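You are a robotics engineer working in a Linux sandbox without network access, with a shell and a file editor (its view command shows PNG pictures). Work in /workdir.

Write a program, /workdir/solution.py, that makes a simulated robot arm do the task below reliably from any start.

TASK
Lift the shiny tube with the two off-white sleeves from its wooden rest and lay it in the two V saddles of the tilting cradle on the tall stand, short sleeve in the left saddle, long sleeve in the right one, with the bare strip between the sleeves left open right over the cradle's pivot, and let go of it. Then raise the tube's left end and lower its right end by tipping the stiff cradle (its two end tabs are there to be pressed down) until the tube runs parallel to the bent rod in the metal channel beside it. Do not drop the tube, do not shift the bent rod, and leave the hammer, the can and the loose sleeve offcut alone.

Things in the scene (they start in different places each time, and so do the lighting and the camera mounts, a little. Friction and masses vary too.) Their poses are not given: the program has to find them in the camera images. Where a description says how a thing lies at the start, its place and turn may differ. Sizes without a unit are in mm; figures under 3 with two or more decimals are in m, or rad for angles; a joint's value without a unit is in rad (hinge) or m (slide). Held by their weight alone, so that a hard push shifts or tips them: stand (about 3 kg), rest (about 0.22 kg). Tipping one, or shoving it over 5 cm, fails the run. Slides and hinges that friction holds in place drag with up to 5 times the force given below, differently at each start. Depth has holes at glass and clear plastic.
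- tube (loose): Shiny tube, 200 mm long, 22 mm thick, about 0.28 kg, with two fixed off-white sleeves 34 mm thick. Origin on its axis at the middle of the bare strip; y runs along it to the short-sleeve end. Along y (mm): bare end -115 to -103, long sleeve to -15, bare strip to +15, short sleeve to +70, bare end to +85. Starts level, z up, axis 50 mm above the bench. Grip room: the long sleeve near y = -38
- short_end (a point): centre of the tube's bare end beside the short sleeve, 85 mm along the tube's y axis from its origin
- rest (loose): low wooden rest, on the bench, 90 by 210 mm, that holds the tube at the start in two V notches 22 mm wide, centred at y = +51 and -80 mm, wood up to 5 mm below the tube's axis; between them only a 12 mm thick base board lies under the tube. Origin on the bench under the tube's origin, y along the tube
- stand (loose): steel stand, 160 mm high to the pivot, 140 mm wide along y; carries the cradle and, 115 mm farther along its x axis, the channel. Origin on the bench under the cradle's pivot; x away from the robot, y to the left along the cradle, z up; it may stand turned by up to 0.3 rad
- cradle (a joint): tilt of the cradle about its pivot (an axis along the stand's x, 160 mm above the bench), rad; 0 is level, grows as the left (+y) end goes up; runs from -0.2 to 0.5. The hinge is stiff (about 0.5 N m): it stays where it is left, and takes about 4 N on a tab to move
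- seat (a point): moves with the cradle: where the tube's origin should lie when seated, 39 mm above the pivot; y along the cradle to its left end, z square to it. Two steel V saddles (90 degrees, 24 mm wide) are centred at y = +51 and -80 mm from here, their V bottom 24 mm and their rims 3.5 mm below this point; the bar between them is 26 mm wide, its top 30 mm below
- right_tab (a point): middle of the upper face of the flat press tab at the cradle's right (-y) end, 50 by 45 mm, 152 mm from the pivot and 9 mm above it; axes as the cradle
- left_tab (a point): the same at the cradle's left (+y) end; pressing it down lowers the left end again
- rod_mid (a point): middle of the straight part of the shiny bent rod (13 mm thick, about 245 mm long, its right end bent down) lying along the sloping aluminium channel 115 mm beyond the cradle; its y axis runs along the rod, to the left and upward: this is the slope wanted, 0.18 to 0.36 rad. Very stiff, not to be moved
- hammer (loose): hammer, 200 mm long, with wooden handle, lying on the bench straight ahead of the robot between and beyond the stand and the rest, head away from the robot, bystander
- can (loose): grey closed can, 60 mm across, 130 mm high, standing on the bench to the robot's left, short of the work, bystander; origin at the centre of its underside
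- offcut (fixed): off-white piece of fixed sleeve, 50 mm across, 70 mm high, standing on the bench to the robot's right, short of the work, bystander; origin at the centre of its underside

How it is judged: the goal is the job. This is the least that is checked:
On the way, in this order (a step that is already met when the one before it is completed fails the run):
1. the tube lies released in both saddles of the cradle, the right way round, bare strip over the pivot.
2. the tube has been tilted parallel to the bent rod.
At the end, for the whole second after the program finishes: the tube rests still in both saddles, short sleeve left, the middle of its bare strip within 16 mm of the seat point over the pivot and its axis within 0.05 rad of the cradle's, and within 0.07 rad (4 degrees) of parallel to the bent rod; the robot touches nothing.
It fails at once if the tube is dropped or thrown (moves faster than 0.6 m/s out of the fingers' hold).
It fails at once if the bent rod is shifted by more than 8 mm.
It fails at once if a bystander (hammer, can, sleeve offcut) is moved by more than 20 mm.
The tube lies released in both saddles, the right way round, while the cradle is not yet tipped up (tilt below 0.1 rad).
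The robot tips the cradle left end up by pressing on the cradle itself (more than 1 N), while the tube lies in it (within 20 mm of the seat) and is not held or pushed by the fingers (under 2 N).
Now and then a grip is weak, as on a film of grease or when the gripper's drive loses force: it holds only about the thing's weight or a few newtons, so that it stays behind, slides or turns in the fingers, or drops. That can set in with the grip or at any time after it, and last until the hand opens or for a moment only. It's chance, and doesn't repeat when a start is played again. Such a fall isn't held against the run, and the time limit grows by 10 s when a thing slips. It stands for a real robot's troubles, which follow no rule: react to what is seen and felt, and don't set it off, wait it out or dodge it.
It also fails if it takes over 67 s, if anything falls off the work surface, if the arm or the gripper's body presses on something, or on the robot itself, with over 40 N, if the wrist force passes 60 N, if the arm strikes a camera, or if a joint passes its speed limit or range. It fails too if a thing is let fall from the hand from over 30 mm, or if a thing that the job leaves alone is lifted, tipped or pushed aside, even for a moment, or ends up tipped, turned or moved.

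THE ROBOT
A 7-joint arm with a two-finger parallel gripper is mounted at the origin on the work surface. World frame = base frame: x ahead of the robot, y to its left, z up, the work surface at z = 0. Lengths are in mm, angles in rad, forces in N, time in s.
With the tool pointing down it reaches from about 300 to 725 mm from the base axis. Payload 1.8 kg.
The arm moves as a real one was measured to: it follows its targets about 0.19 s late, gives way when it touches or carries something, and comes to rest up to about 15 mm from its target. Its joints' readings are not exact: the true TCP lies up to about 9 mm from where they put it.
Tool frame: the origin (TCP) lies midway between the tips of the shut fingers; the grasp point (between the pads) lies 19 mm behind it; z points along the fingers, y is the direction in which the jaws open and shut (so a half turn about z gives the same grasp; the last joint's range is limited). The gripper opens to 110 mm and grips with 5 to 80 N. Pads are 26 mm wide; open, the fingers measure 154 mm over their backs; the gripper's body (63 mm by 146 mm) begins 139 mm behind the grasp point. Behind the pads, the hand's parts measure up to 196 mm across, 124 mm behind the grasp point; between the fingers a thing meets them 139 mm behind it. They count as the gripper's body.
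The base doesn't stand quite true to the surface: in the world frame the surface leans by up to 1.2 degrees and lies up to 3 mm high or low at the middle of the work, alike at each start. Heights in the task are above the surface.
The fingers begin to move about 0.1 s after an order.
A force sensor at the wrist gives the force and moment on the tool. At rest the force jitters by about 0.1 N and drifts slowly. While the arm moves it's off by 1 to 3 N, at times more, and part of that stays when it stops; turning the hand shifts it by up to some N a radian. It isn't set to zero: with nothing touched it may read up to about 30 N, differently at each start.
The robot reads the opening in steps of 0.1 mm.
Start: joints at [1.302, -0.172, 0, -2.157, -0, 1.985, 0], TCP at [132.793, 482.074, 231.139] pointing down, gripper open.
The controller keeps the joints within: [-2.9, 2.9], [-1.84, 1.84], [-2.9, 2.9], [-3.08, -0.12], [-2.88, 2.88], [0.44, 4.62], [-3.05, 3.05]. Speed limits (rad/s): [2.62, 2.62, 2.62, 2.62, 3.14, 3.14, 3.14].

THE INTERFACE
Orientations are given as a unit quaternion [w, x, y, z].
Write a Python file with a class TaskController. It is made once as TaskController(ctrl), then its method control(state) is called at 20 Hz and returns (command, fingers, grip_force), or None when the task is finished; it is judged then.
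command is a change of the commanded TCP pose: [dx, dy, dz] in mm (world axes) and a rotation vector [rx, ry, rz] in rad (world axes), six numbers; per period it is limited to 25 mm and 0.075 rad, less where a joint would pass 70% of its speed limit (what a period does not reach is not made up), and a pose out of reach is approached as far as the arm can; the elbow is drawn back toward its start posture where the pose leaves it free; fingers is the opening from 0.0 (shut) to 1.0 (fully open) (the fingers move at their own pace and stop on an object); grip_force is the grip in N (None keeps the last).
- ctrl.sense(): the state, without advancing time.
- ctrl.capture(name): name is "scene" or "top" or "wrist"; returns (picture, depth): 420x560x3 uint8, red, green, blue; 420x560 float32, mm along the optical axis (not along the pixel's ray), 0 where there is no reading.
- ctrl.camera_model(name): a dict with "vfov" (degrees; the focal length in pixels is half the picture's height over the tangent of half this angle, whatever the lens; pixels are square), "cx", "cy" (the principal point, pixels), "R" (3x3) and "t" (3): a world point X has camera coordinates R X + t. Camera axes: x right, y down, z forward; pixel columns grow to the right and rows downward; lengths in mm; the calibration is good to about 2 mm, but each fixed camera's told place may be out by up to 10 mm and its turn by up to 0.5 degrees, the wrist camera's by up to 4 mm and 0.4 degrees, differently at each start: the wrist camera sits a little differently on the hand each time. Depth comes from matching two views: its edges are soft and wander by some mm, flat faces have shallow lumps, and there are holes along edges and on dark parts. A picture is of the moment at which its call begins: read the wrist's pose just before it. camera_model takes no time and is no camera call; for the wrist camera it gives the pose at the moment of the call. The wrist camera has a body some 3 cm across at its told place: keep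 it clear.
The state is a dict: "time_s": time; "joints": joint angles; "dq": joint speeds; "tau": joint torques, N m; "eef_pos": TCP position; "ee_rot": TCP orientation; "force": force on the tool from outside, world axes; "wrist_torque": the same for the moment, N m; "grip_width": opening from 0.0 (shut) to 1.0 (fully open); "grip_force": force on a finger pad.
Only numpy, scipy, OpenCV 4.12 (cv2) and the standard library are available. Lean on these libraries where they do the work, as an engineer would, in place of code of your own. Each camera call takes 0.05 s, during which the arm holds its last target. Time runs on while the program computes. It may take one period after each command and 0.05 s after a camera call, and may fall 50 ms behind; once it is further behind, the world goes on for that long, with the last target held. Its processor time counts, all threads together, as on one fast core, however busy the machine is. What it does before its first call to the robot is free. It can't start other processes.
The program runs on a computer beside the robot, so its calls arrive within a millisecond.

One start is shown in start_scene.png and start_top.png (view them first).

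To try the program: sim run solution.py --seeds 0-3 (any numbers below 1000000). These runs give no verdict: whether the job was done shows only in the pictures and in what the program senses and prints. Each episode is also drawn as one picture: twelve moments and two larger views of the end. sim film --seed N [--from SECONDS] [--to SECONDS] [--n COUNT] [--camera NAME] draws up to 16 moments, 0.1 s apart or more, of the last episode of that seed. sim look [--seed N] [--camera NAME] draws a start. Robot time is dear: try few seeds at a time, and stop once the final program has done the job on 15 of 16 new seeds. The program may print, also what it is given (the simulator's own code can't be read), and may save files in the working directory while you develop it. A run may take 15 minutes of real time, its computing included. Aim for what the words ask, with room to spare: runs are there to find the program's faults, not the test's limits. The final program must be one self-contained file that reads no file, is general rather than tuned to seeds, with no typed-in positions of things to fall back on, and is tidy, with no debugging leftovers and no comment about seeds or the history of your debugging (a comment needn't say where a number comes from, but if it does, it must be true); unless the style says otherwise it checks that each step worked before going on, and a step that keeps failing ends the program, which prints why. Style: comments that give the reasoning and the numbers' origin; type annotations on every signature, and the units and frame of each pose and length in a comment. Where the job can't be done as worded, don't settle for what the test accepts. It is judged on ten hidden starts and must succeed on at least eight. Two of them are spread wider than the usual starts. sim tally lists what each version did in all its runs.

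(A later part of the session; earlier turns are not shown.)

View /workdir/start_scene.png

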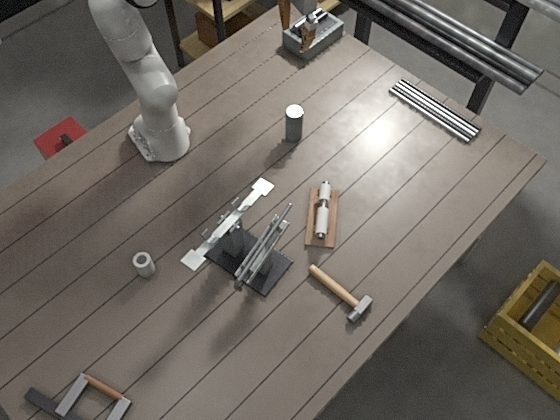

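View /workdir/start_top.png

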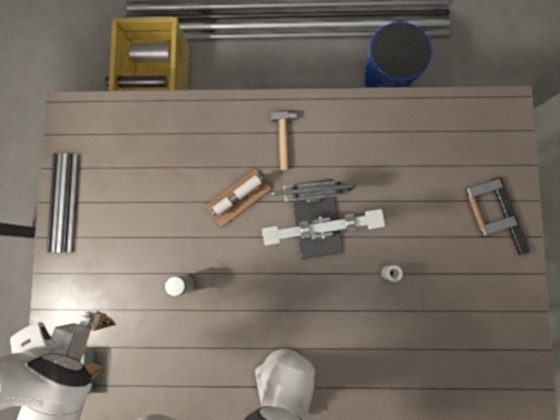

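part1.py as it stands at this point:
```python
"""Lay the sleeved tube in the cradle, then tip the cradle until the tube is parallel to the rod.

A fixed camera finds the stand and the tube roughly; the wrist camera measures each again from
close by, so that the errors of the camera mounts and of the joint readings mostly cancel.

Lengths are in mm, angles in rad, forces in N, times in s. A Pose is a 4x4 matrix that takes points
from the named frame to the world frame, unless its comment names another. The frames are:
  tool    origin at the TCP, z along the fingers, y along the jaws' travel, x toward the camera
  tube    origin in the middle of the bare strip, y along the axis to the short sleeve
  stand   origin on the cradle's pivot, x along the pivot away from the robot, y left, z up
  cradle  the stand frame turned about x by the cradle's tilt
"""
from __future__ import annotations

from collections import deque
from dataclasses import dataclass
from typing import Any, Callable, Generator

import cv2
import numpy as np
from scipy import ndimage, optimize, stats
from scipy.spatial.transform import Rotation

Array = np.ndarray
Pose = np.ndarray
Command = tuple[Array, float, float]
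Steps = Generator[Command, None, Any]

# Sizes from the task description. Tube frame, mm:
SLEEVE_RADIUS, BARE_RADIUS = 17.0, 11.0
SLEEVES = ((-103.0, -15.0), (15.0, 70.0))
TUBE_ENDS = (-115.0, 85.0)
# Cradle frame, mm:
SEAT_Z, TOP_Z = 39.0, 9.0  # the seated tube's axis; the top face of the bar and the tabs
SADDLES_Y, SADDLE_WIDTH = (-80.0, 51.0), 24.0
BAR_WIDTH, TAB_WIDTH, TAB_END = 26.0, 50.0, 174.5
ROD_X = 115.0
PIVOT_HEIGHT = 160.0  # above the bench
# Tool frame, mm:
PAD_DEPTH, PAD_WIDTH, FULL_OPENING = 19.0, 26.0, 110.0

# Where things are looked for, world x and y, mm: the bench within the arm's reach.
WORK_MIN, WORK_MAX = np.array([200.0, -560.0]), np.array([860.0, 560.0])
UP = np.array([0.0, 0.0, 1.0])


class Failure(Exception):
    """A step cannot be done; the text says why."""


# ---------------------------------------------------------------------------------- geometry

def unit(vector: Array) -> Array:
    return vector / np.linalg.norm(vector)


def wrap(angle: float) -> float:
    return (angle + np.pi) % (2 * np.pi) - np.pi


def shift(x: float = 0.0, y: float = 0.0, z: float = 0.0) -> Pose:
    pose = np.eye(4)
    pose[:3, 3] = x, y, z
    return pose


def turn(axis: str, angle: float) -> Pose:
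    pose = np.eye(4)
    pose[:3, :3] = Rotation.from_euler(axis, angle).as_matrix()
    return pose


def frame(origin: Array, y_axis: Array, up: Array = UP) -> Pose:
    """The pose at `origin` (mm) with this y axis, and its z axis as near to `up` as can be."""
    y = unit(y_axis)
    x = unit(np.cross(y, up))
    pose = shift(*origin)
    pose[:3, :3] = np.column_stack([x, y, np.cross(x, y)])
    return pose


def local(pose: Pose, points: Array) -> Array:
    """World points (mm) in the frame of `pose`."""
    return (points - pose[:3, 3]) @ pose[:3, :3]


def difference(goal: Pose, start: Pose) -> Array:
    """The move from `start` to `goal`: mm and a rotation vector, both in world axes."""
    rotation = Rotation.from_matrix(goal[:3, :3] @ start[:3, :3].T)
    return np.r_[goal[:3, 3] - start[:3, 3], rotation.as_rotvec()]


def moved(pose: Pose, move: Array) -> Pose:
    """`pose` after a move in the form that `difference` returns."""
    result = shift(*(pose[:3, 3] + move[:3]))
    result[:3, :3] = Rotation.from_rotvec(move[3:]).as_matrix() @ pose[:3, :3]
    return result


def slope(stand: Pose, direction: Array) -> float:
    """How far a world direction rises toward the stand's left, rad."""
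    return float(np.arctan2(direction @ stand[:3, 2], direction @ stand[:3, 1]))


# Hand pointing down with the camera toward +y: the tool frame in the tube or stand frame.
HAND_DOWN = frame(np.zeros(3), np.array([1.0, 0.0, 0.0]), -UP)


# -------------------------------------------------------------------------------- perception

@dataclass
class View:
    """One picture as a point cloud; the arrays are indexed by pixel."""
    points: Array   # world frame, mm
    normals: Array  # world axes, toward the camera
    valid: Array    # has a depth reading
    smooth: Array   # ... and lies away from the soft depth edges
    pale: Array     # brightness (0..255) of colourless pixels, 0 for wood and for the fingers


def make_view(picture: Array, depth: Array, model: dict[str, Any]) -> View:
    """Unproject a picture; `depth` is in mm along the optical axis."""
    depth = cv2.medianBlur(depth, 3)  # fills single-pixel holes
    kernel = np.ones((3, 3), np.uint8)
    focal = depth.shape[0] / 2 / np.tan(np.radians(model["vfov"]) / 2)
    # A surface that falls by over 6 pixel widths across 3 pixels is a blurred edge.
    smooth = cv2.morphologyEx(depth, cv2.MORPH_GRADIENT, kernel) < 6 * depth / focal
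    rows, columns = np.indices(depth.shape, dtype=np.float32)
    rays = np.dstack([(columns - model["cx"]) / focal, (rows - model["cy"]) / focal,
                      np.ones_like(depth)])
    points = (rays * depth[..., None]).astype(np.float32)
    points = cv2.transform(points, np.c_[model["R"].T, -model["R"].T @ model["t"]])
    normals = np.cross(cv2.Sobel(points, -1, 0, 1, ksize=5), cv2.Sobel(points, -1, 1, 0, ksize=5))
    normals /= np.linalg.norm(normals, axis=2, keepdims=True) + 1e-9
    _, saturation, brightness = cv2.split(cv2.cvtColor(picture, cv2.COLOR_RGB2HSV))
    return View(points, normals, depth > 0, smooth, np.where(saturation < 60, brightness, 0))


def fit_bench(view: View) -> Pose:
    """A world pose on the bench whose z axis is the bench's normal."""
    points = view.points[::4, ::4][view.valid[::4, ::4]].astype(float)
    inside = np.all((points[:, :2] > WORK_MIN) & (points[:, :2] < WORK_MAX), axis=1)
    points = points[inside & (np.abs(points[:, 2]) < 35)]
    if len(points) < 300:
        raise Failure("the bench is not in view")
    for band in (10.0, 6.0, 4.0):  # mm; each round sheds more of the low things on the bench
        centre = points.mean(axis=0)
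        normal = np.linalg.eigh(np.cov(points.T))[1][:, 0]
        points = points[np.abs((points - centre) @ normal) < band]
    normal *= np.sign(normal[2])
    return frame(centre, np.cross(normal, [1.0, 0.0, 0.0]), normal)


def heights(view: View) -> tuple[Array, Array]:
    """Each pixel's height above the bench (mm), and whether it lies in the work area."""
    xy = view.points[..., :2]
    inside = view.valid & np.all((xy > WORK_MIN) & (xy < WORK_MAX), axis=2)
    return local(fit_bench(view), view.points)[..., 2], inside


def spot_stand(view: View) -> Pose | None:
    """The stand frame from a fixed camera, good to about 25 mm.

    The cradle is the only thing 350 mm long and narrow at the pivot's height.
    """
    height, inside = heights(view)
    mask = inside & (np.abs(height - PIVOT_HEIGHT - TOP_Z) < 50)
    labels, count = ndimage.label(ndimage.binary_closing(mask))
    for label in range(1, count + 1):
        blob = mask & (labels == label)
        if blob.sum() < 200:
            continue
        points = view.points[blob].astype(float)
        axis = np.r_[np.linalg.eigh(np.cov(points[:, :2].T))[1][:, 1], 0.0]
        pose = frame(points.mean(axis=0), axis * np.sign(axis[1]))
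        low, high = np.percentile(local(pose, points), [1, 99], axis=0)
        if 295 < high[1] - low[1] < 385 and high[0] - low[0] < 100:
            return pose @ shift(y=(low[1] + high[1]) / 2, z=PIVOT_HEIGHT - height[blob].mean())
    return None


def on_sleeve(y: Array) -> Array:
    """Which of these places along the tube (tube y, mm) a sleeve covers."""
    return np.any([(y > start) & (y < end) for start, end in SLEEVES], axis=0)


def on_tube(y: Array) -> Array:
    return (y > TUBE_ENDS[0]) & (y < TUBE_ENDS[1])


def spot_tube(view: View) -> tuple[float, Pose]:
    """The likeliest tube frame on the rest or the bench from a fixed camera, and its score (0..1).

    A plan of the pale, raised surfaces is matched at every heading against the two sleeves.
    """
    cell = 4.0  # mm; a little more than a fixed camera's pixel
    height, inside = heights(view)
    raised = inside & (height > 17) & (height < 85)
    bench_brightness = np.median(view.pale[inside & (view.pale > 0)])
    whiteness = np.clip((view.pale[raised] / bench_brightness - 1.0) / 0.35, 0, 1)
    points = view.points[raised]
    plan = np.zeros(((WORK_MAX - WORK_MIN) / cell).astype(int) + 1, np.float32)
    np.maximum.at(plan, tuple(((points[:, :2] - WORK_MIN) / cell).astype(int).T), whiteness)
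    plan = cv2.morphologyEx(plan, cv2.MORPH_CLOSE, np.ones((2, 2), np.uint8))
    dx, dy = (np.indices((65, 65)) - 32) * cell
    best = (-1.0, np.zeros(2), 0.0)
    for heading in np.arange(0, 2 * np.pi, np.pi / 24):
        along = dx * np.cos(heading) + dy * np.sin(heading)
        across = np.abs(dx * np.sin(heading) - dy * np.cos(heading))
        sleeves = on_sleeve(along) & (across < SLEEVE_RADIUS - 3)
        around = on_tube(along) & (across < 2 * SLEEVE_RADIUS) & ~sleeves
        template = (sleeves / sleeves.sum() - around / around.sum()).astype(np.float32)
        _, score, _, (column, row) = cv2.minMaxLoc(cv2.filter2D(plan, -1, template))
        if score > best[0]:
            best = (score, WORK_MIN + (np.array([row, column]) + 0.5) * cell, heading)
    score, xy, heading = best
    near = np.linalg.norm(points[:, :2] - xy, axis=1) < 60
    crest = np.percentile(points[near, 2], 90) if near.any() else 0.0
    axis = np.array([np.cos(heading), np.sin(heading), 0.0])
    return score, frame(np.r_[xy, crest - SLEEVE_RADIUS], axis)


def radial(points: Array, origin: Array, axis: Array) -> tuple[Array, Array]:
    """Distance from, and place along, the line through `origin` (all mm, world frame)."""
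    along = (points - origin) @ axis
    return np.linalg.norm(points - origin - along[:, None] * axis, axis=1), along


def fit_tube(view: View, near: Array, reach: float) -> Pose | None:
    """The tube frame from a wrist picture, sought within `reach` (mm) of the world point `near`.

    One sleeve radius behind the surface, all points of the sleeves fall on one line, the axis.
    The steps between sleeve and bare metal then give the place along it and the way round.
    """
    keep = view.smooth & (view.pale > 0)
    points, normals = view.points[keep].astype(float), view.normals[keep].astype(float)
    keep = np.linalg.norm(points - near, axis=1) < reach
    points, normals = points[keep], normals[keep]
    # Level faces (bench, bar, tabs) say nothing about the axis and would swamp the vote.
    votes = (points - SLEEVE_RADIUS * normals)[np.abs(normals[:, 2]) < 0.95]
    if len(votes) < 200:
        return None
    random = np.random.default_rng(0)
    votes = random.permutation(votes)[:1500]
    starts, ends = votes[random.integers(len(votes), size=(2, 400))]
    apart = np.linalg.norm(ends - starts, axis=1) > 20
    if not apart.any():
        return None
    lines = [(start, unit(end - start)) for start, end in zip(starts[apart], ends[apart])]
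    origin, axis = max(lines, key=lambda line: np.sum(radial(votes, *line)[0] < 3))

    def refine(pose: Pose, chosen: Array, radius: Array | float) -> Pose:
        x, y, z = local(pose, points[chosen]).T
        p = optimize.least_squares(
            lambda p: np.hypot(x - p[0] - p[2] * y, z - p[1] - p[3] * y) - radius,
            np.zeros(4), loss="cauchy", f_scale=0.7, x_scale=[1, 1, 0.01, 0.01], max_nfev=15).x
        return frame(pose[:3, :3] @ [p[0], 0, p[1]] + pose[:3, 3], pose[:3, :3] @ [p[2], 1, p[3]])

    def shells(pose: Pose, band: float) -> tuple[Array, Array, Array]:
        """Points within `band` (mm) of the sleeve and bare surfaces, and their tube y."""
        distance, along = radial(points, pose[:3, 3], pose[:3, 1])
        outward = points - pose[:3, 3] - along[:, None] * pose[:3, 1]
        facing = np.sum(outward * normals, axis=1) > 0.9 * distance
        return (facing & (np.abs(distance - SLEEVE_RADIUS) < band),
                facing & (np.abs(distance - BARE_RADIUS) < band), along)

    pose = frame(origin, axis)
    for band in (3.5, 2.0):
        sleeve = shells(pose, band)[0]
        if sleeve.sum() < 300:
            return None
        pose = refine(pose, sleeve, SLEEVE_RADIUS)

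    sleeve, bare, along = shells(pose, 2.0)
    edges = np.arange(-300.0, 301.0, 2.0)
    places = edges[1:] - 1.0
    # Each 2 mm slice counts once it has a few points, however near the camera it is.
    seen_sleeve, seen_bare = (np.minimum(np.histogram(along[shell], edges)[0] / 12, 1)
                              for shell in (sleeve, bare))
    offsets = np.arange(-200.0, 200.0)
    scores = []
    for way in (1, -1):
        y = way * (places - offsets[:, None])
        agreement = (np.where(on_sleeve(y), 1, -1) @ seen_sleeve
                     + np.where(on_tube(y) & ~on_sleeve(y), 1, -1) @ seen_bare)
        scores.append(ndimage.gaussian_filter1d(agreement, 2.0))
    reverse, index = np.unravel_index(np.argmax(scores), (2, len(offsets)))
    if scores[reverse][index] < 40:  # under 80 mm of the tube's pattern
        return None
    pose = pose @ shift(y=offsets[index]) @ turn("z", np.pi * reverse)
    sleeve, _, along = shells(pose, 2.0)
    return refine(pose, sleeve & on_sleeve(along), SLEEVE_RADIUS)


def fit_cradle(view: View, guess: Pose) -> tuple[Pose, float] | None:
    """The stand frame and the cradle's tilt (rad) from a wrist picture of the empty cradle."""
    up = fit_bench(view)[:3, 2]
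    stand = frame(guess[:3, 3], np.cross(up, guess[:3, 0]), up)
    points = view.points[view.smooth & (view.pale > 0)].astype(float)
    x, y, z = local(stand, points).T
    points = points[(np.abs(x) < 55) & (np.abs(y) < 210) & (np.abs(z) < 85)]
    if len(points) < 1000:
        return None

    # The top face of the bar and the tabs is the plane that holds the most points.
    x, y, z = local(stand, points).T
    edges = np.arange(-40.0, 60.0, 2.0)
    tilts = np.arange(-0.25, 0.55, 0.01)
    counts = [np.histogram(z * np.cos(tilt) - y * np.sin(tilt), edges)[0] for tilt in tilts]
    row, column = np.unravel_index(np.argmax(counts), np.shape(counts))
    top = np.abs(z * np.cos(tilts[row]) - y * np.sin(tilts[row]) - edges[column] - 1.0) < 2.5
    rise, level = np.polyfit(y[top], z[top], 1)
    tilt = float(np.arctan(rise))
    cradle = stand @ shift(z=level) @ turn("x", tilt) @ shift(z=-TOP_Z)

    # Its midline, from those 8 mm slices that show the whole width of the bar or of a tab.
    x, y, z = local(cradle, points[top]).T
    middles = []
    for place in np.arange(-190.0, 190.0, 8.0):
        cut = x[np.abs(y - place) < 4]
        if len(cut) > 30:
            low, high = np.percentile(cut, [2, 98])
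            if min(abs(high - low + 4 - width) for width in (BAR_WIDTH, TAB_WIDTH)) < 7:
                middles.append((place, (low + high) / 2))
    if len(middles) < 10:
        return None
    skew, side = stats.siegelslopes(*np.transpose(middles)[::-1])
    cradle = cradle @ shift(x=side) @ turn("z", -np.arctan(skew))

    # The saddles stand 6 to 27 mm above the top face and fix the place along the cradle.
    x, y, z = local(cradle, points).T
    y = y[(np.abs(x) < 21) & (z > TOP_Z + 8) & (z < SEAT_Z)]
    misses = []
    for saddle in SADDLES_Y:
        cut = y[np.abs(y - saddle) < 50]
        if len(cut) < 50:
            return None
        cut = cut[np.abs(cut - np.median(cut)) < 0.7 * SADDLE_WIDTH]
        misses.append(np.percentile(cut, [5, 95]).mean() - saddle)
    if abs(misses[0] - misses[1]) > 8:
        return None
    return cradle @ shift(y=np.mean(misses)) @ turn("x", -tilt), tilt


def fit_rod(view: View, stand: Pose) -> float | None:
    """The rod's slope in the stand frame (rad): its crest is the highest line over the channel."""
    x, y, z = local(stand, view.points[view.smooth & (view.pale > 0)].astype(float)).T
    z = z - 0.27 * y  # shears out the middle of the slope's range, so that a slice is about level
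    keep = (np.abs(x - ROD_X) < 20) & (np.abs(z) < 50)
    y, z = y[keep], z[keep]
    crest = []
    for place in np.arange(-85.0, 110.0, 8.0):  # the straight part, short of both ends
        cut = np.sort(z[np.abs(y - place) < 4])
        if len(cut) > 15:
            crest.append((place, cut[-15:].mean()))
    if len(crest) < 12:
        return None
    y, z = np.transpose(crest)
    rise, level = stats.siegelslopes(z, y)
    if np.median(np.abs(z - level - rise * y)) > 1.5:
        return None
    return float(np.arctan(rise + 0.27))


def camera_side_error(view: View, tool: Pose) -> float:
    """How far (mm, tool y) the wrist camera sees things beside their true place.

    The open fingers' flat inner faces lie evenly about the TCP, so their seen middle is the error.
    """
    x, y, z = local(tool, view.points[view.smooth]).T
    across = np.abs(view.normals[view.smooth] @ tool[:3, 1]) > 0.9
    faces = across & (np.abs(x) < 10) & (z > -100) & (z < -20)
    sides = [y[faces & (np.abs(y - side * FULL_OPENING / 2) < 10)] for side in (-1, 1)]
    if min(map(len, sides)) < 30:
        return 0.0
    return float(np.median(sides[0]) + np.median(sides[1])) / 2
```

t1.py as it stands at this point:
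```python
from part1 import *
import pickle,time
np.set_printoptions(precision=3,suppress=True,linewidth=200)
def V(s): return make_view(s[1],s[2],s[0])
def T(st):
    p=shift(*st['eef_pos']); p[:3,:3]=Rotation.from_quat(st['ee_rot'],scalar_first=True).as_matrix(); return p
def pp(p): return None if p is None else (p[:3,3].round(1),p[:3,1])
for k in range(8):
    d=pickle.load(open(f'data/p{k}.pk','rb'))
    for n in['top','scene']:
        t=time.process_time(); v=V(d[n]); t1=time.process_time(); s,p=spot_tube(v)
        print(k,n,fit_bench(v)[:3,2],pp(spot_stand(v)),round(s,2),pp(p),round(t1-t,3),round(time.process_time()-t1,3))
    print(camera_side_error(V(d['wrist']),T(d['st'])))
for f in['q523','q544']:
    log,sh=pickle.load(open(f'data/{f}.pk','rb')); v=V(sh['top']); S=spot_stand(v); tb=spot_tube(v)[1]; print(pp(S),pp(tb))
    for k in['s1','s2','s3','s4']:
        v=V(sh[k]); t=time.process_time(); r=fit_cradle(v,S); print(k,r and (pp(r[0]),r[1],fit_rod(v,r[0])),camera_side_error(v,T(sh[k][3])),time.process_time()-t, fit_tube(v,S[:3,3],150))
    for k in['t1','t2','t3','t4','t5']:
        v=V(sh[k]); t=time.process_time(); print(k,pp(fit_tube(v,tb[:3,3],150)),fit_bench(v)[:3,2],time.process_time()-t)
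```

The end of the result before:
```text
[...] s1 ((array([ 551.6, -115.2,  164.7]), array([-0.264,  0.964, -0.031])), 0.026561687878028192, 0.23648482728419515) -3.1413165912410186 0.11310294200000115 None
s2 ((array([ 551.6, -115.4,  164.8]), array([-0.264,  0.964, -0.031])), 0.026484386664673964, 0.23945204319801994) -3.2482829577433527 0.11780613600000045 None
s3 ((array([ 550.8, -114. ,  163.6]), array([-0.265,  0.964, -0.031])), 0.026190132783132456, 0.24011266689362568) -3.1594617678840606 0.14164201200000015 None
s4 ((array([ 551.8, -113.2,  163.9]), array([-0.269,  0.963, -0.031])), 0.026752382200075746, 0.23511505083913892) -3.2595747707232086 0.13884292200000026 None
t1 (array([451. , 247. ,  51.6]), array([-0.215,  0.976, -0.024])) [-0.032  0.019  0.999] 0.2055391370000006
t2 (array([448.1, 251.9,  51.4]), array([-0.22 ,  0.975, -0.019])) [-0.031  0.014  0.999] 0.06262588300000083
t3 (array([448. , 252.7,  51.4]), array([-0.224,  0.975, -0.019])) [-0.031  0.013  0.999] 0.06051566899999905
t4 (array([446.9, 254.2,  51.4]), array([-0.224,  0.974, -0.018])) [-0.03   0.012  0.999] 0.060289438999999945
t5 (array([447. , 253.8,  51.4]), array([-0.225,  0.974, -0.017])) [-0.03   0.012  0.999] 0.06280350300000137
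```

```bash
cd /workdir; python3 - <<'E'
s=open('part1.py').read()
s=s.replace('''    sleeve, _, along = shells(pose, 2.0)
    return refine(pose, sleeve & on_sleeve(along), SLEEVE_RADIUS)
''','''    sleeve, _, along = shells(pose, 2.0)
    pose = refine(pose, sleeve & on_sleeve(along), SLEEVE_RADIUS)
    # The channel with its rod can pass the tests above, but few of its points lie on the shell.
    distance, along = radial(points, pose[:3, 3], pose[:3, 1])
    distance = distance[on_sleeve(along) & (distance < SLEEVE_RADIUS + 4)]
    return pose if np.mean(np.abs(distance - SLEEVE_RADIUS) < 1.5) > 0.7 else None
''')
a=s.index('def camera_side_error')
s=s[:a]+'''def camera_side_error(view: View, tool: Pose, opening: float) -> float:
    """How far (mm, tool y) the wrist camera sees things beside their true place.

    The flat inner face of the finger on the +y side, which the camera sees well, truly lies half
    the opening (mm) from the TCP.
    """
    x, y, z = local(tool, view.points[view.smooth]).T
    across = np.abs(view.normals[view.smooth] @ tool[:3, 1]) > 0.9
    face = across & (np.abs(x) < 10) & (np.abs(y - opening / 2) < 10) & (z > -100) & (z < -20)
    if face.sum() < 100:
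        raise Failure("the wrist camera does not see the fingers")
    return float(np.median(y[face]) - opening / 2)

'''
s=s.replace("UP = np.array([0.0, 0.0, 1.0])\n","UP = np.array([0.0, 0.0, 1.0])\n\ncv2.setNumThreads(1)  # processor time is robot time, and idle worker threads spin\n")
open('part1.py','w').write(s)
E
cat > part2.py <<'E'

# ------------------------------------------------------------------------------------ motion

class Arm:
    """Follows a reference pose, trimming away the offset that friction and load leave."""

    LAG = 0.25        # s from a change of the reference to the arm's answer, as measured
    TRIM_RATE = 2.5   # 1/s; well under 1 / LAG, so the trim does not ring
    PERIOD = 0.05     # s

    def __init__(self, ctrl: Any) -> None:
        self.ctrl = ctrl
        self.state: dict[str, Any] = ctrl.sense()
        self.reference: Pose = self.pose  # where the tool should be
        self.sent: Pose = self.pose       # the robot's own target: the sum of all commands
        self.trim = np.zeros(6)           # sent less reference; mm and rad, world axes
        self.past: deque[tuple[float, Pose]] = deque([(self.time, self.pose)], maxlen=12)
        self.opening = FULL_OPENING       # mm, ordered
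        self.grip = 40.0                  # N

    @property
    def time(self) -> float:
        return self.state["time_s"]

    @property
    def pose(self) -> Pose:
        """The tool frame as the joints report it."""
        pose = shift(*self.state["eef_pos"])
        pose[:3, :3] = Rotation.from_quat(self.state["ee_rot"], scalar_first=True).as_matrix()
        return pose

    @property
    def width(self) -> float:
        """The measured opening, mm."""
        return self.state["grip_width"] * FULL_OPENING

    @property
    def force(self) -> Array:
        """The wrist force in world axes, with the sensor's unknown offset."""
        return np.asarray(self.state["force"])

    def step(self, reference: Pose, trimming: bool = True) -> Steps:
        """One control period toward `reference`."""
        self.past.append((self.time, reference))
        _, due = min(self.past, key=lambda entry: abs(self.time - self.LAG - entry[0]))
        ahead = difference(reference, due)
        # In a fast move the error is mostly lag, which must not be trimmed.
        if trimming and np.linalg.norm(ahead[:3]) < 10 and np.linalg.norm(ahead[3:]) < 0.04:
            limit = np.repeat([30.0, 0.08], 3)
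            self.trim += self.TRIM_RATE * self.PERIOD * difference(due, self.pose)
            self.trim = np.clip(self.trim, -limit, limit)
        self.reference = reference
        command = difference(moved(reference, self.trim), self.sent)
        command /= max(1.0, np.linalg.norm(command[:3]) / 24, np.linalg.norm(command[3:]) / 0.07)
        self.sent = moved(self.sent, command)
        yield command, self.opening / FULL_OPENING, self.grip

    def hold(self, seconds: float) -> Steps:
        """Keep the robot's target as it is."""
        end = self.time + seconds
        while self.time < end - 1e-6:
            yield from self.step(self.reference, trimming=False)

    def move(self, goal: Pose, speed: float = 450.0, turn_rate: float = 1.3,
             stop: Callable[[], bool] = lambda: False) -> Steps:
        """Go straight to `goal`, peaking at `speed` (mm/s) or `turn_rate` (rad/s).

        Returns False if `stop` ended the move early. The hand turns about the vertical the way
        that keeps the last joint in range, which is not always the shorter way.
        """
        def heading(pose: Pose) -> float:
            bearing = np.arctan2(pose[1, 3], pose[0, 3])
            return bearing + wrap(np.arctan2(pose[1, 0], pose[0, 0]) - bearing)

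        start, began = self.reference, self.time
        spin = heading(goal) - heading(start)
        lean = difference(turn("z", -spin) @ goal, start)[3:]
        travel = goal[:3, 3] - start[:3, 3]
        # The profile 3u^2 - 2u^3 peaks at 1.5 times its mean speed and its acceleration at
        # 6 length / duration^2, which is kept under 1500 mm/s^2.
        length = np.linalg.norm(travel)
        duration = max(1.5 * length / speed, np.sqrt(6 * length / 1500), self.PERIOD,
                       1.5 * np.hypot(spin, np.linalg.norm(lean)) / turn_rate)
        progress = 0.0
        while progress < 1.0:
            if stop():
                return False
            progress = min(1.0, (self.time + self.PERIOD - began) / duration)
            share = progress ** 2 * (3 - 2 * progress)
            pose = moved(start, np.r_[share * travel, share * lean])
            yield from self.step(moved(pose, np.r_[np.zeros(5), share * spin]))
        return True

    def settle(self, tolerance: float, patience: float = 2.0) -> Steps:
        """Wait until the tool is nearly still and within `tolerance` (mm) of the reference."""
        end = self.time + patience
        trail: deque[Array] = deque(maxlen=3)
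        while True:
            error = difference(self.reference, self.pose)
            # An angle counts as the miss it makes at the tube's end, about 100 mm away.
            miss = max(np.linalg.norm(error[:3]), 100 * np.linalg.norm(error[3:]))
            trail.append(error[:3])
            if len(trail) == 3 and miss < tolerance and np.linalg.norm(trail[0] - trail[2]) < 1.5:
                return
            if self.time > end:
                if miss > tolerance + 8:
                    raise Failure(f"the arm stays {miss:.0f} mm from where it should be")
                return
            yield from self.step(self.reference)

    def halt(self) -> None:
        """Make the present pose the reference, which takes the load off a contact."""
        self.reference = self.pose
        self.past.clear()

    def feel(self, goal: Pose, speed: float, limit: float,
             stop: Callable[[], bool] = lambda: False) -> Steps:
        """Creep toward `goal` at `speed` (mm/s) until the force against the move passes `limit`.

        Returns whether it did. The force is taken relative to its value at the start.
        """
        start, began = self.reference, self.time
        way = difference(goal, start)
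        length = max(np.linalg.norm(way[:3]), 1e-6)
        readings = deque([self.force], maxlen=2)
        yield from self.step(start)
        idle = (readings[0] + self.force) / 2
        while self.time - began < length / speed + 2 * self.LAG and not stop():
            readings.append(self.force)
            if (idle - np.mean(readings, axis=0)) @ way[:3] / length > limit:
                self.halt()
                return True
            share = min(1.0, (self.time - began) * speed / length)
            yield from self.step(moved(start, share * way))
        return False

    def set_opening(self, opening: float) -> Steps:
        """Order an opening (mm) and wait until the fingers have stopped."""
        self.opening = opening
        yield from self.hold(0.25)  # they begin to move about 0.1 s after the order
        for _ in range(40):
            before = self.width
            yield from self.hold(self.PERIOD)
            if abs(self.width - before) < 0.3:
                return


# ------------------------------------------------------------------------------------- task

GRIP_Y = -34.0        # tube y, mm: between the notches and saddles, near the centre of mass
GRIP_OPENING = 70.0   # mm: 18 mm of room on either side of a sleeve
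CLEAR_Z = 85.0        # stand z of the TCP, mm: 30 mm over the rod's upper end, the highest thing
PRESS_Y = 155.0       # cradle y, mm: the fingertips' inner corner on a tab, clear of the tube's end
ATTEMPTS = 4


class Slip(Exception):
    """The tube has moved in the fingers, or left them."""


class TaskController:
    """Runs the job as a generator that yields one command per control period."""

    def __init__(self, ctrl: Any) -> None:
        self.ctrl = ctrl
        self.arm = Arm(ctrl)
        self.side_error = 0.0           # mm along tool y, see camera_side_error
        self.stand: Pose = np.eye(4)
        self.tilt = 0.0                 # of the cradle
        self.steps = self.job()

    def control(self, state: dict[str, Any]) -> Command | None:
        self.arm.state = state
        try:
            return next(self.steps, None)
        except Failure as failure:
            print(f"Stopped at {self.arm.time:.1f} s: {failure}.")
            return None

    def job(self) -> Steps:
        tube = self.survey()
        yield from self.measure_cradle()
        tube = yield from self.look_at_tube(tube)
        yield from self.grasp(tube)
        yield from self.carry()
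        yield from self.tip_parallel()

    # ----- looking

    def look(self, camera: str = "wrist") -> View:
        """Take a picture; afterwards `arm.pose` is the tool's pose at that moment."""
        self.arm.state = self.ctrl.sense()
        model = dict(self.ctrl.camera_model(camera))
        if camera == "wrist":
            model["t"] = model["t"] + model["R"] @ self.arm.pose[:3, 1] * self.side_error
        return make_view(*self.ctrl.capture(camera), model)

    def survey(self) -> Pose:
        """Find the stand and return the tube frame, both roughly, from a fixed camera."""
        self.side_error = camera_side_error(self.look(), self.arm.pose, self.arm.width)
        for camera in ("top", "scene"):
            view = self.look(camera)
            stand, (score, tube) = spot_stand(view), spot_tube(view)
            if stand is not None and score > 0.4:
                self.stand = stand
                return tube
        raise Failure("the fixed cameras do not show both the stand and the tube")

    @property
    def clear_height(self) -> float:
        """World z (mm) at which the TCP passes over everything."""
        return self.stand[2, 3] + CLEAR_Z

    def travel(self, goal: Pose) -> Steps:
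        """Move the empty hand to a tool pose at or above the clear height, rising first."""
        rise = self.clear_height - self.arm.reference[2, 3]
        if rise > 5:
            yield from self.arm.move(shift(z=rise) @ self.arm.reference)
        yield from self.arm.move(goal)

    def measure_cradle(self) -> Steps:
        """Measure the stand frame and the tilt from just above where the tube will be laid."""
        self.arm.opening = FULL_OPENING
        for _ in range(ATTEMPTS):
            yield from self.travel(self.stand @ shift(y=GRIP_Y, z=CLEAR_Z) @ HAND_DOWN)
            yield from self.arm.settle(8.0)
            found = fit_cradle(self.look(), self.stand)
            if found is not None:
                self.stand, self.tilt = found
                return
        raise Failure("the wrist camera does not make out the cradle")

    def look_at_tube(self, guess: Pose) -> Steps:
        above = guess @ shift(y=GRIP_Y) @ HAND_DOWN
        above[2, 3] = self.clear_height
        yield from self.travel(above)
        yield from self.arm.settle(10.0)
        return fit_tube(self.look(), guess[:3, 3], 160)

    def grasp(self, tube: Pose) -> Steps:
        arm = self.arm
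        hand = shift(y=GRIP_Y, z=-PAD_DEPTH) @ HAND_DOWN
        arm.opening = GRIP_OPENING
        yield from arm.move(tube @ hand @ shift(z=-55))
        yield from arm.settle(4.0)
        tube = fit_tube(self.look(), tube[:3, 3], 140)
        yield from arm.move(tube @ hand, speed=100)
        yield from arm.settle(1.5)
        yield from arm.set_opening(0.0)
        self.note('grasped', arm.width, local(tube, arm.pose[:3, 3]))

    def in_hand(self) -> Pose | None:
        tube = fit_tube(self.look(), (self.arm.pose @ shift(z=-PAD_DEPTH))[:3, 3], 150)
        return None if tube is None else np.linalg.inv(self.arm.pose) @ tube

    def carry(self) -> Steps:
        arm = self.arm
        held = self.in_hand(); self.note('held', held[:3,3], held[:3,1])
        def watch():
            self.look(); return False
        yield from arm.move(shift(z=self.clear_height + 5 - arm.reference[2, 3]) @ arm.reference, 240, stop=watch)
        held = self.in_hand(); self.note('held', held[:3,3], held[:3,1])
        seat = self.stand @ turn("x", self.tilt) @ shift(z=SEAT_Z)
        def hand():
            return seat @ np.linalg.inv(frame(held[:3, 3], held[:3, 1], -UP))
        yield from arm.move(shift(z=self.clear_height + 5 - hand()[2, 3]) @ hand(), 240, stop=watch)
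        yield from arm.move(shift(z=25) @ hand(), 240, stop=watch)
        yield from arm.settle(2.0)
        held = self.in_hand(); self.note('held', held[:3,3], held[:3,1])
        yield from arm.move(shift(z=12) @ hand(), 60)
        yield from arm.settle(2.0)
        r = yield from arm.feel(shift(z=-8) @ hand(), 15, 2.0)
        self.note('landed', r, local(seat, (arm.pose @ held)[:3, 3]))
        yield from arm.hold(0.2)
        yield from arm.set_opening(GRIP_OPENING)

    def inspect(self) -> Steps:
        self.arm.opening = FULL_OPENING
        yield from self.travel(self.stand @ shift(x=42, z=135) @ HAND_DOWN)
        yield from self.arm.settle(8.0)
        view = self.look()
        tube = fit_tube(view, (self.stand @ turn("x", self.tilt) @ shift(y=-15, z=SEAT_Z))[:3, 3], 125)
        rod = fit_rod(view, self.stand)
        self.tilt = slope(self.stand, tube[:3, 1])
        self.note('inspect', self.tilt, rod, local(self.stand @ turn("x", self.tilt) @ shift(z=SEAT_Z), tube[:3, 3]))
        return rod

    def tip_parallel(self) -> Steps:
        rod = yield from self.inspect()
        yield from self.press(rod)
        yield from self.inspect()

    def press(self, goal: float) -> Steps:
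        """Tip the cradle to the tilt `goal` with the shut, upright fingers on one of its tabs."""
        arm = self.arm
        side = -1.0 if goal > self.tilt else 1.0  # the right tab raises the tilt

        def touching(tilt: float) -> Pose:
            """The tool frame whose fingertips just touch the tab at this tilt."""
            inner, end = ((turn("x", tilt) @ [0, side * y, TOP_Z, 1]) for y in (PRESS_Y, TAB_END))
            place = shift(y=inner[1] + side * PAD_WIDTH / 2, z=max(inner[2], end[2]))
            return self.stand @ place @ HAND_DOWN

        arm.opening = 0.0
        start = touching(self.tilt)
        yield from self.travel(shift(z=self.clear_height - start[2, 3]) @ start)
        yield from arm.move(shift(z=12) @ start, speed=200)
        yield from arm.settle(2.5)
        idle = arm.force
        if not (yield from arm.feel(shift(z=-12) @ start, 20, 1.5)):
            raise Failure("the fingers did not find the tab")
        # The height of the first touch belongs to the known tilt, which cancels the height errors.
        offset = arm.pose[2, 3] - start[2, 3]
        self.note('touch', offset)
        tilts = np.linspace(-0.3, 0.6, 46)[::int(side)]  # from the tab's lowest to its highest
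        levels = [touching(tilt)[2, 3] + offset for tilt in tilts]
        bottom = touching(goal)[2, 3] + offset
        lead = 0.0
        end = arm.time + 10
        while (remaining := arm.pose[2, 3] - bottom) > 0.7 and arm.time < end:
            self.tilt = float(np.interp(arm.pose[2, 3], levels, tilts))
            depth = arm.reference[2, 3] - np.clip(1.5 * remaining, 5, 30) * arm.PERIOD
            target = touching(float(np.interp(arm.pose[2, 3] - min(remaining, 6), levels, tilts)))
            miss = difference(touching(self.tilt), arm.pose); miss[2] = 0
            arm.trim += 1.5 * arm.PERIOD * miss
            target[2, 3] = depth
            self.note('  p', self.tilt, (arm.force - idle) @ self.stand[:3, :3], miss[:2], arm.pose[2,3]-depth)
            yield from arm.step(target, trimming=False)
        arm.halt()
        self.tilt = goal
E
cat > dbg.py <<'E'

import pickle as _pk, os as _os
np.set_printoptions(precision=3, suppress=True, linewidth=200)
_Base = TaskController
class TaskController(_Base):
    def __init__(s, ctrl):
        s._log=[]; s._shots=[]; s._notes=[]
        class C:
            def sense(_): return ctrl.sense()
            def camera_model(_, n): s._m=ctrl.camera_model(n); return s._m
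            def capture(_, n):
                r=ctrl.capture(n); s._shots.append((n,s._m,r[0],r[1].astype(np.float16) if 0 else r[1],s.arm.state)); return r
        super().__init__(C())
    def note(s,*a):
        t=f'{s.arm.time:.2f} '+' '.join(f'{x:.3f}' if isinstance(x,float) else str(x) for x in a); s._notes.append(t)
        if not t.split(' ',1)[1].startswith('  '): print(t)
    def control(s, st):
        try: r=super().control(st)
        except Exception:
            import traceback; print(traceback.format_exc()[-900:]); r=None
        s._log.append((st,s.arm.reference,s.arm.sent,s.arm.opening))
        if r is None:
            f=f'data/r{int(s.stand[0,3])}_{int(s.stand[1,3])}.pk'; print(f)
            _pk.dump((s._log,s._shots,s._notes,s.stand),open(f,'wb'))
        return r
E
sed -i 's/camera_side_error(V(d\[.wrist.\]),T(d\[.st.\]))/camera_side_error(V(d["wrist"]),T(d["st"]),110)/; s/camera_side_error(v,T(sh\[k\]\[3\]))/camera_side_error(v,T(sh[k][3]),110)/' t1.py; python3 t1.py | grep -v -e top -e scene; cat part1.py part2.py dbg.py > dev.py; sim run dev.py --seeds 0-1
```

```text
0.14764711398953523
-0.03323956624263502
-0.7595628126789791
-3.1125881972172706
-0.5854681656201635
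0.8591594126087543
-1.1810586783843462
0.9920703310497601
(array([523.2, 204.7, 164.6]), array([0.295, 0.955, 0.   ])) (array([ 630., -162.,   53.]), array([-0.259,  0.966,  0.   ]))
s1 ((array([523.4, 195.8, 166. ]), array([ 0.292,  0.956, -0.01 ])), -0.09366939871666523, 0.3142329092056051) -0.018564298633201304 0.10796052399999922 None
s2 ((array([523.7, 196. , 165.9]), array([ 0.288,  0.958, -0.011])), -0.09376247988117545, 0.314971481836891) -0.006865141961135635 0.15357746599999977 None
s3 ((array([521.6, 197.2, 165.4]), array([ 0.286,  0.958, -0.01 ])), -0.09426682714066931, 0.315897310922109) 0.04739543295533366 0.12901791799999973 [[  0.96    0.267  -0.085 647.671]
 [ -0.281   0.914  -0.292 206.93 ]
 [  0.      0.304   0.953 172.182]
 [  0.      0.      0.      1.   ]]
s4 ((array([522.4, 196.6, 164.7]), array([ 0.285,  0.958, -0.011])), -0.09372191904142117, 0.31497233262594) -0.059666299083339425 0.14074615000000001 None
t1 (array([ 621.9, -181.9,   58.7]), array([-0.203,  0.979, -0.027])) [-0.013  0.028  1.   ] 0.17855207499999892
t2 (array([ 623.1, -177.3,   57.3]), array([-0.205,  0.978, -0.025])) [-0.014  0.026  1.   ] 0.059850830000000244
t3 (array([ 623.3, -177.2,   57.4]), array([-0.206,  0.978, -0.025])) [-0.014  0.026  1.   ] 0.060302718000000866
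t4 (array([ 623.4, -176. ,   57. ]), array([-0.207,  0.978, -0.026])) [-0.015  0.025  1.   ] 0.06756648799999887
t5 (array([ 623.6, -176.3,   57.1]), array([-0.205,  0.978, -0.027])) [-0.015  0.025  1.   ] 0.07022329100000135
(array([543.7, -93.4, 156.1]), array([-0.279,  0.96 ,  0.   ])) (array([446. , 274. ,  47.4]), array([-0.259,  0.966,  0.   ]))
s1 ((array([ 551.6, -115.2,  164.7]), array([-0.264,  0.964, -0.031])), 0.026561687878028192, 0.23648482728419515) -3.110957443812822 0.11464078499999886 None
s2 ((array([ 551.6, -115.4,  164.8]), array([-0.264,  0.964, -0.031])), 0.026484386664673964, 0.23945204319801994) -3.138846596323262 0.1133330199999989 None
s3 ((array([ 550.8, -114. ,  163.6]), array([-0.265,  0.964, -0.031])), 0.026190132783132456, 0.24011266689362568) -3.194779798912748 0.1583192639999993 None
s4 ((array([ 551.8, -113.2,  163.9]), array([-0.269,  0.963, -0.031])), 0.026752382200075746, 0.23511505083913892) -3.170864018928775 0.14185329599999896 None
t1 (array([451. , 247. ,  51.6]), array([-0.215,  0.976, -0.024])) [-0.032  0.019  0.999] 0.1964696159999999
t2 (array([448.1, 251.9,  51.4]), array([-0.22 ,  0.975, -0.019])) [-0.031  0.014  0.999] 0.06259763100000093
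t3 (array([448. , 252.7,  51.4]), array([-0.224,  0.975, -0.019])) [-0.031  0.013  0.999] 0.0649366029999996
t4 (array([446.9, 254.2,  51.4]), array([-0.224,  0.974, -0.018])) [-0.03   0.012  0.999] 0.06868792800000101
t5 (array([447. , 253.8,  51.4]), array([-0.225,  0.974, -0.017])) [-0.03   0.012  0.999] 0.06656530699999941
seed 0: stopped at 28.29 s: the program stopped with an error, or used up its computing time (28.29 s, 0.19 s of it while the program computed)
  peaks (forces smoothed over 0.04 s; joint_speed as a share of its limit): {'wrist_N': 6.93, 'joint_speed': 0.48}
  printed:
    Traceback (most recent call last):
      File "/workdir/dev.py", line 737, in control
        _pk.dump((s._log,s._shots,s._notes,s.stand),open(f,'wb'))
        ~~~~~~~~^^^^^^^^^^^^^^^^^^^^^^^^^^^^^^^^^^^^^^^^^^^^^^^^^
    OSError: [Errno 27] File too large
    8.29 grasped 30.852 [  1.975 -35.458 -20.306]
    8.29 held [ 37.071   0.066 -20.011] [ 1.    -0.003 -0.004]
    9.79 held [ 37.449   0.121 -19.642] [ 1.    -0.003  0.005]
    13.84 held [ 36.507   0.151 -19.646] [ 1.    -0.003  0.007]
    16.89 landed True [1.959 1.874 2.313]
    19.29 inspect -0.095 0.315 [ 1.186  0.504 -0.329]
    22.69 touch -6.296
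    28.24 inspect 0.298 0.314 [ 1.29   1.145 -0.084]
    data/r522_197.pk
seed 1: stopped at 27.90 s: the program stopped with an error, or used up its computing time (27.9 s, 0.25 s of it while the program computed)
  peaks (forces smoothed over 0.04 s; joint_speed as a share of its limit): {'wrist_N': 7.06, 'joint_speed': 0.39}
  printed:
    Traceback (most recent call last):
      File "/workdir/dev.py", line 737, in control
        _pk.dump((s._log,s._shots,s._notes,s.stand),open(f,'wb'))
        ~~~~~~~~^^^^^^^^^^^^^^^^^^^^^^^^^^^^^^^^^^^^^^^^^^^^^^^^^
    OSError: [Errno 27] File too large
    8.20 grasped 30.852 [ -0.211 -33.749 -19.139]
    8.20 held [ 35.359  -0.425 -19.299] [ 1.    -0.003 -0.004]
    9.70 held [ 35.714  -0.362 -19.099] [ 1.    -0.004  0.001]
    14.70 held [ 35.5    -0.375 -19.041] [ 1.    -0.004  0.002]
    17.20 landed True [ 0.324 -0.224 -0.537]
    19.25 inspect 0.025 0.233 [ 0.211 -3.587  0.923]
    22.80 touch -3.950
    27.85 inspect 0.219 0.232 [ 0.342 -2.947  1.511]
    data/r553_-112.pk
seed 0 drawn, picture: /workdir/pics/film_12_0.png
seed 1 drawn, picture: /workdir/pics/film_12_1.png
2 run
```

View /workdir/pics/film_12_0.png

```bash
cd /workdir; ls -la data; rm data/r*.pk; df -h . | tail -1; sim tally
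```

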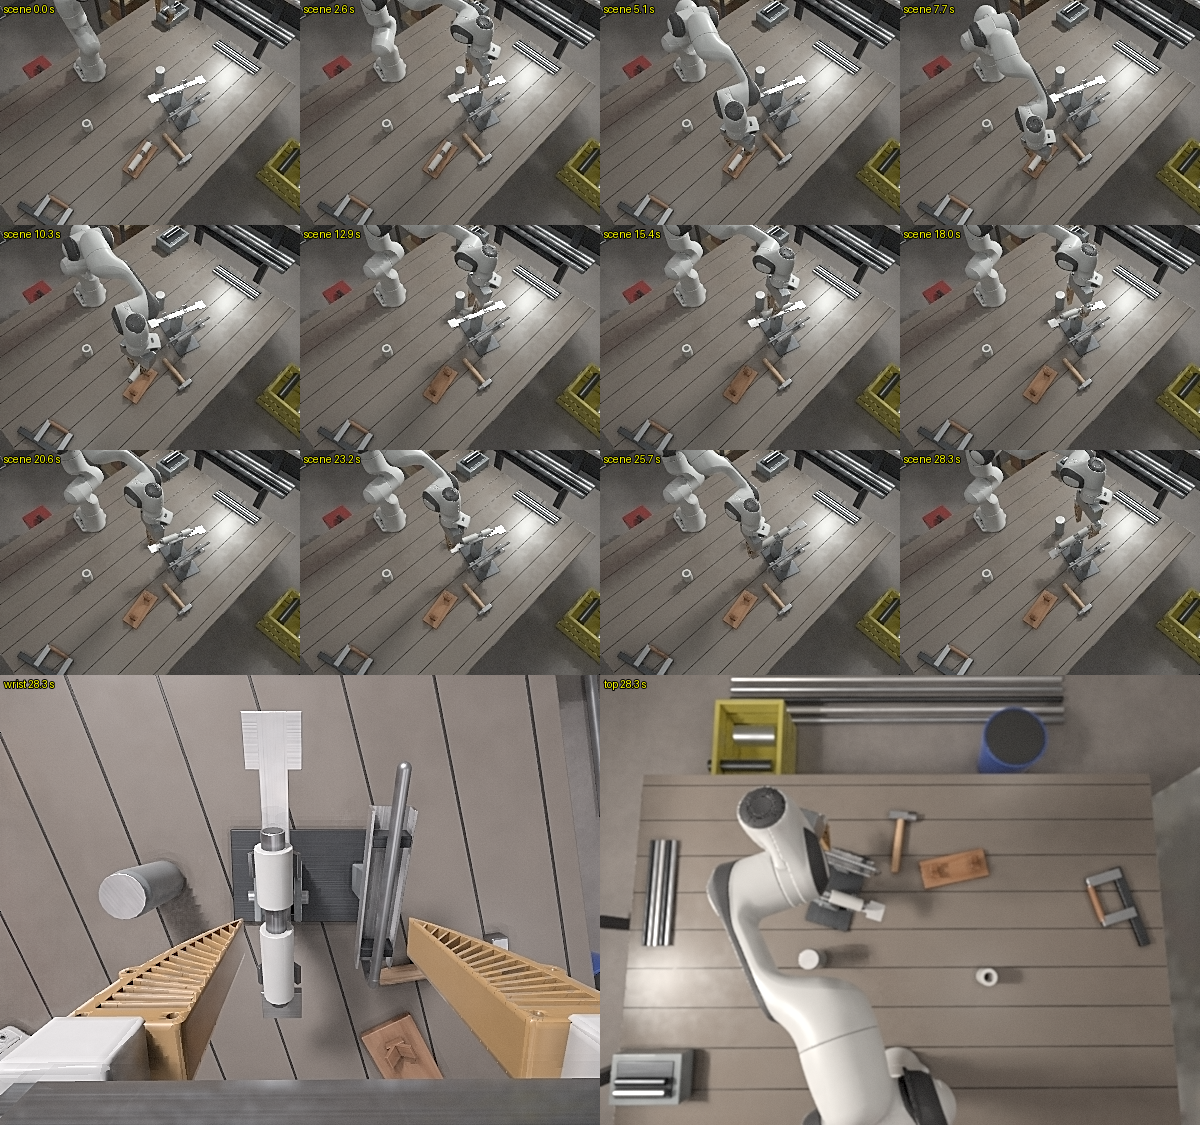

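```text
total 208748
drwxr-xr-x 2 agent agent     4096 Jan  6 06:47 .
drwxr-xr-x 4 agent agent     4096 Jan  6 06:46 ..
-rw-r--r-- 1 agent agent  4940929 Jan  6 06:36 p0.pk
-rw-r--r-- 1 agent agent  4940929 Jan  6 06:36 p1.pk
-rw-r--r-- 1 agent agent  4940929 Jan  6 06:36 p2.pk
-rw-r--r-- 1 agent agent  4940929 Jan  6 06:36 p3.pk
-rw-r--r-- 1 agent agent  4940929 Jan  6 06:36 p4.pk
-rw-r--r-- 1 agent agent  4940929 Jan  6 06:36 p5.pk
-rw-r--r-- 1 agent agent  4940929 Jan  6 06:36 p6.pk
-rw-r--r-- 1 agent agent  4940929 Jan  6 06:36 p7.pk
-rw-r--r-- 1 agent agent 19977630 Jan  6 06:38 q523.pk
-rw-r--r-- 1 agent agent 20000415 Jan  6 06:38 q544.pk
-rw-r--r-- 1 agent agent 67108864 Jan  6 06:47 r522_197.pk
-rw-r--r-- 1 agent agent 67108864 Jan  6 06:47 r553_-112.pk
/dev/vda        252G  1.9G   80G   3% /
version 1, probe.py: 8 runs, on seeds 0-7; peak wrist force 0 N, highest fall 0 mm, largest shift of a thing to be left alone 0 mm
version 2, probe2.py: 2 runs, on seeds 0-1; peak wrist force 3 N, highest fall 0 mm, largest shift of a thing to be left alone 0 mm
version 3, dev.py: 2 runs, on seeds 0-1; peak wrist force 7 N, highest fall 0 mm, largest shift of a thing to be left alone 2 mm
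The program as it stands hasn't run.
```

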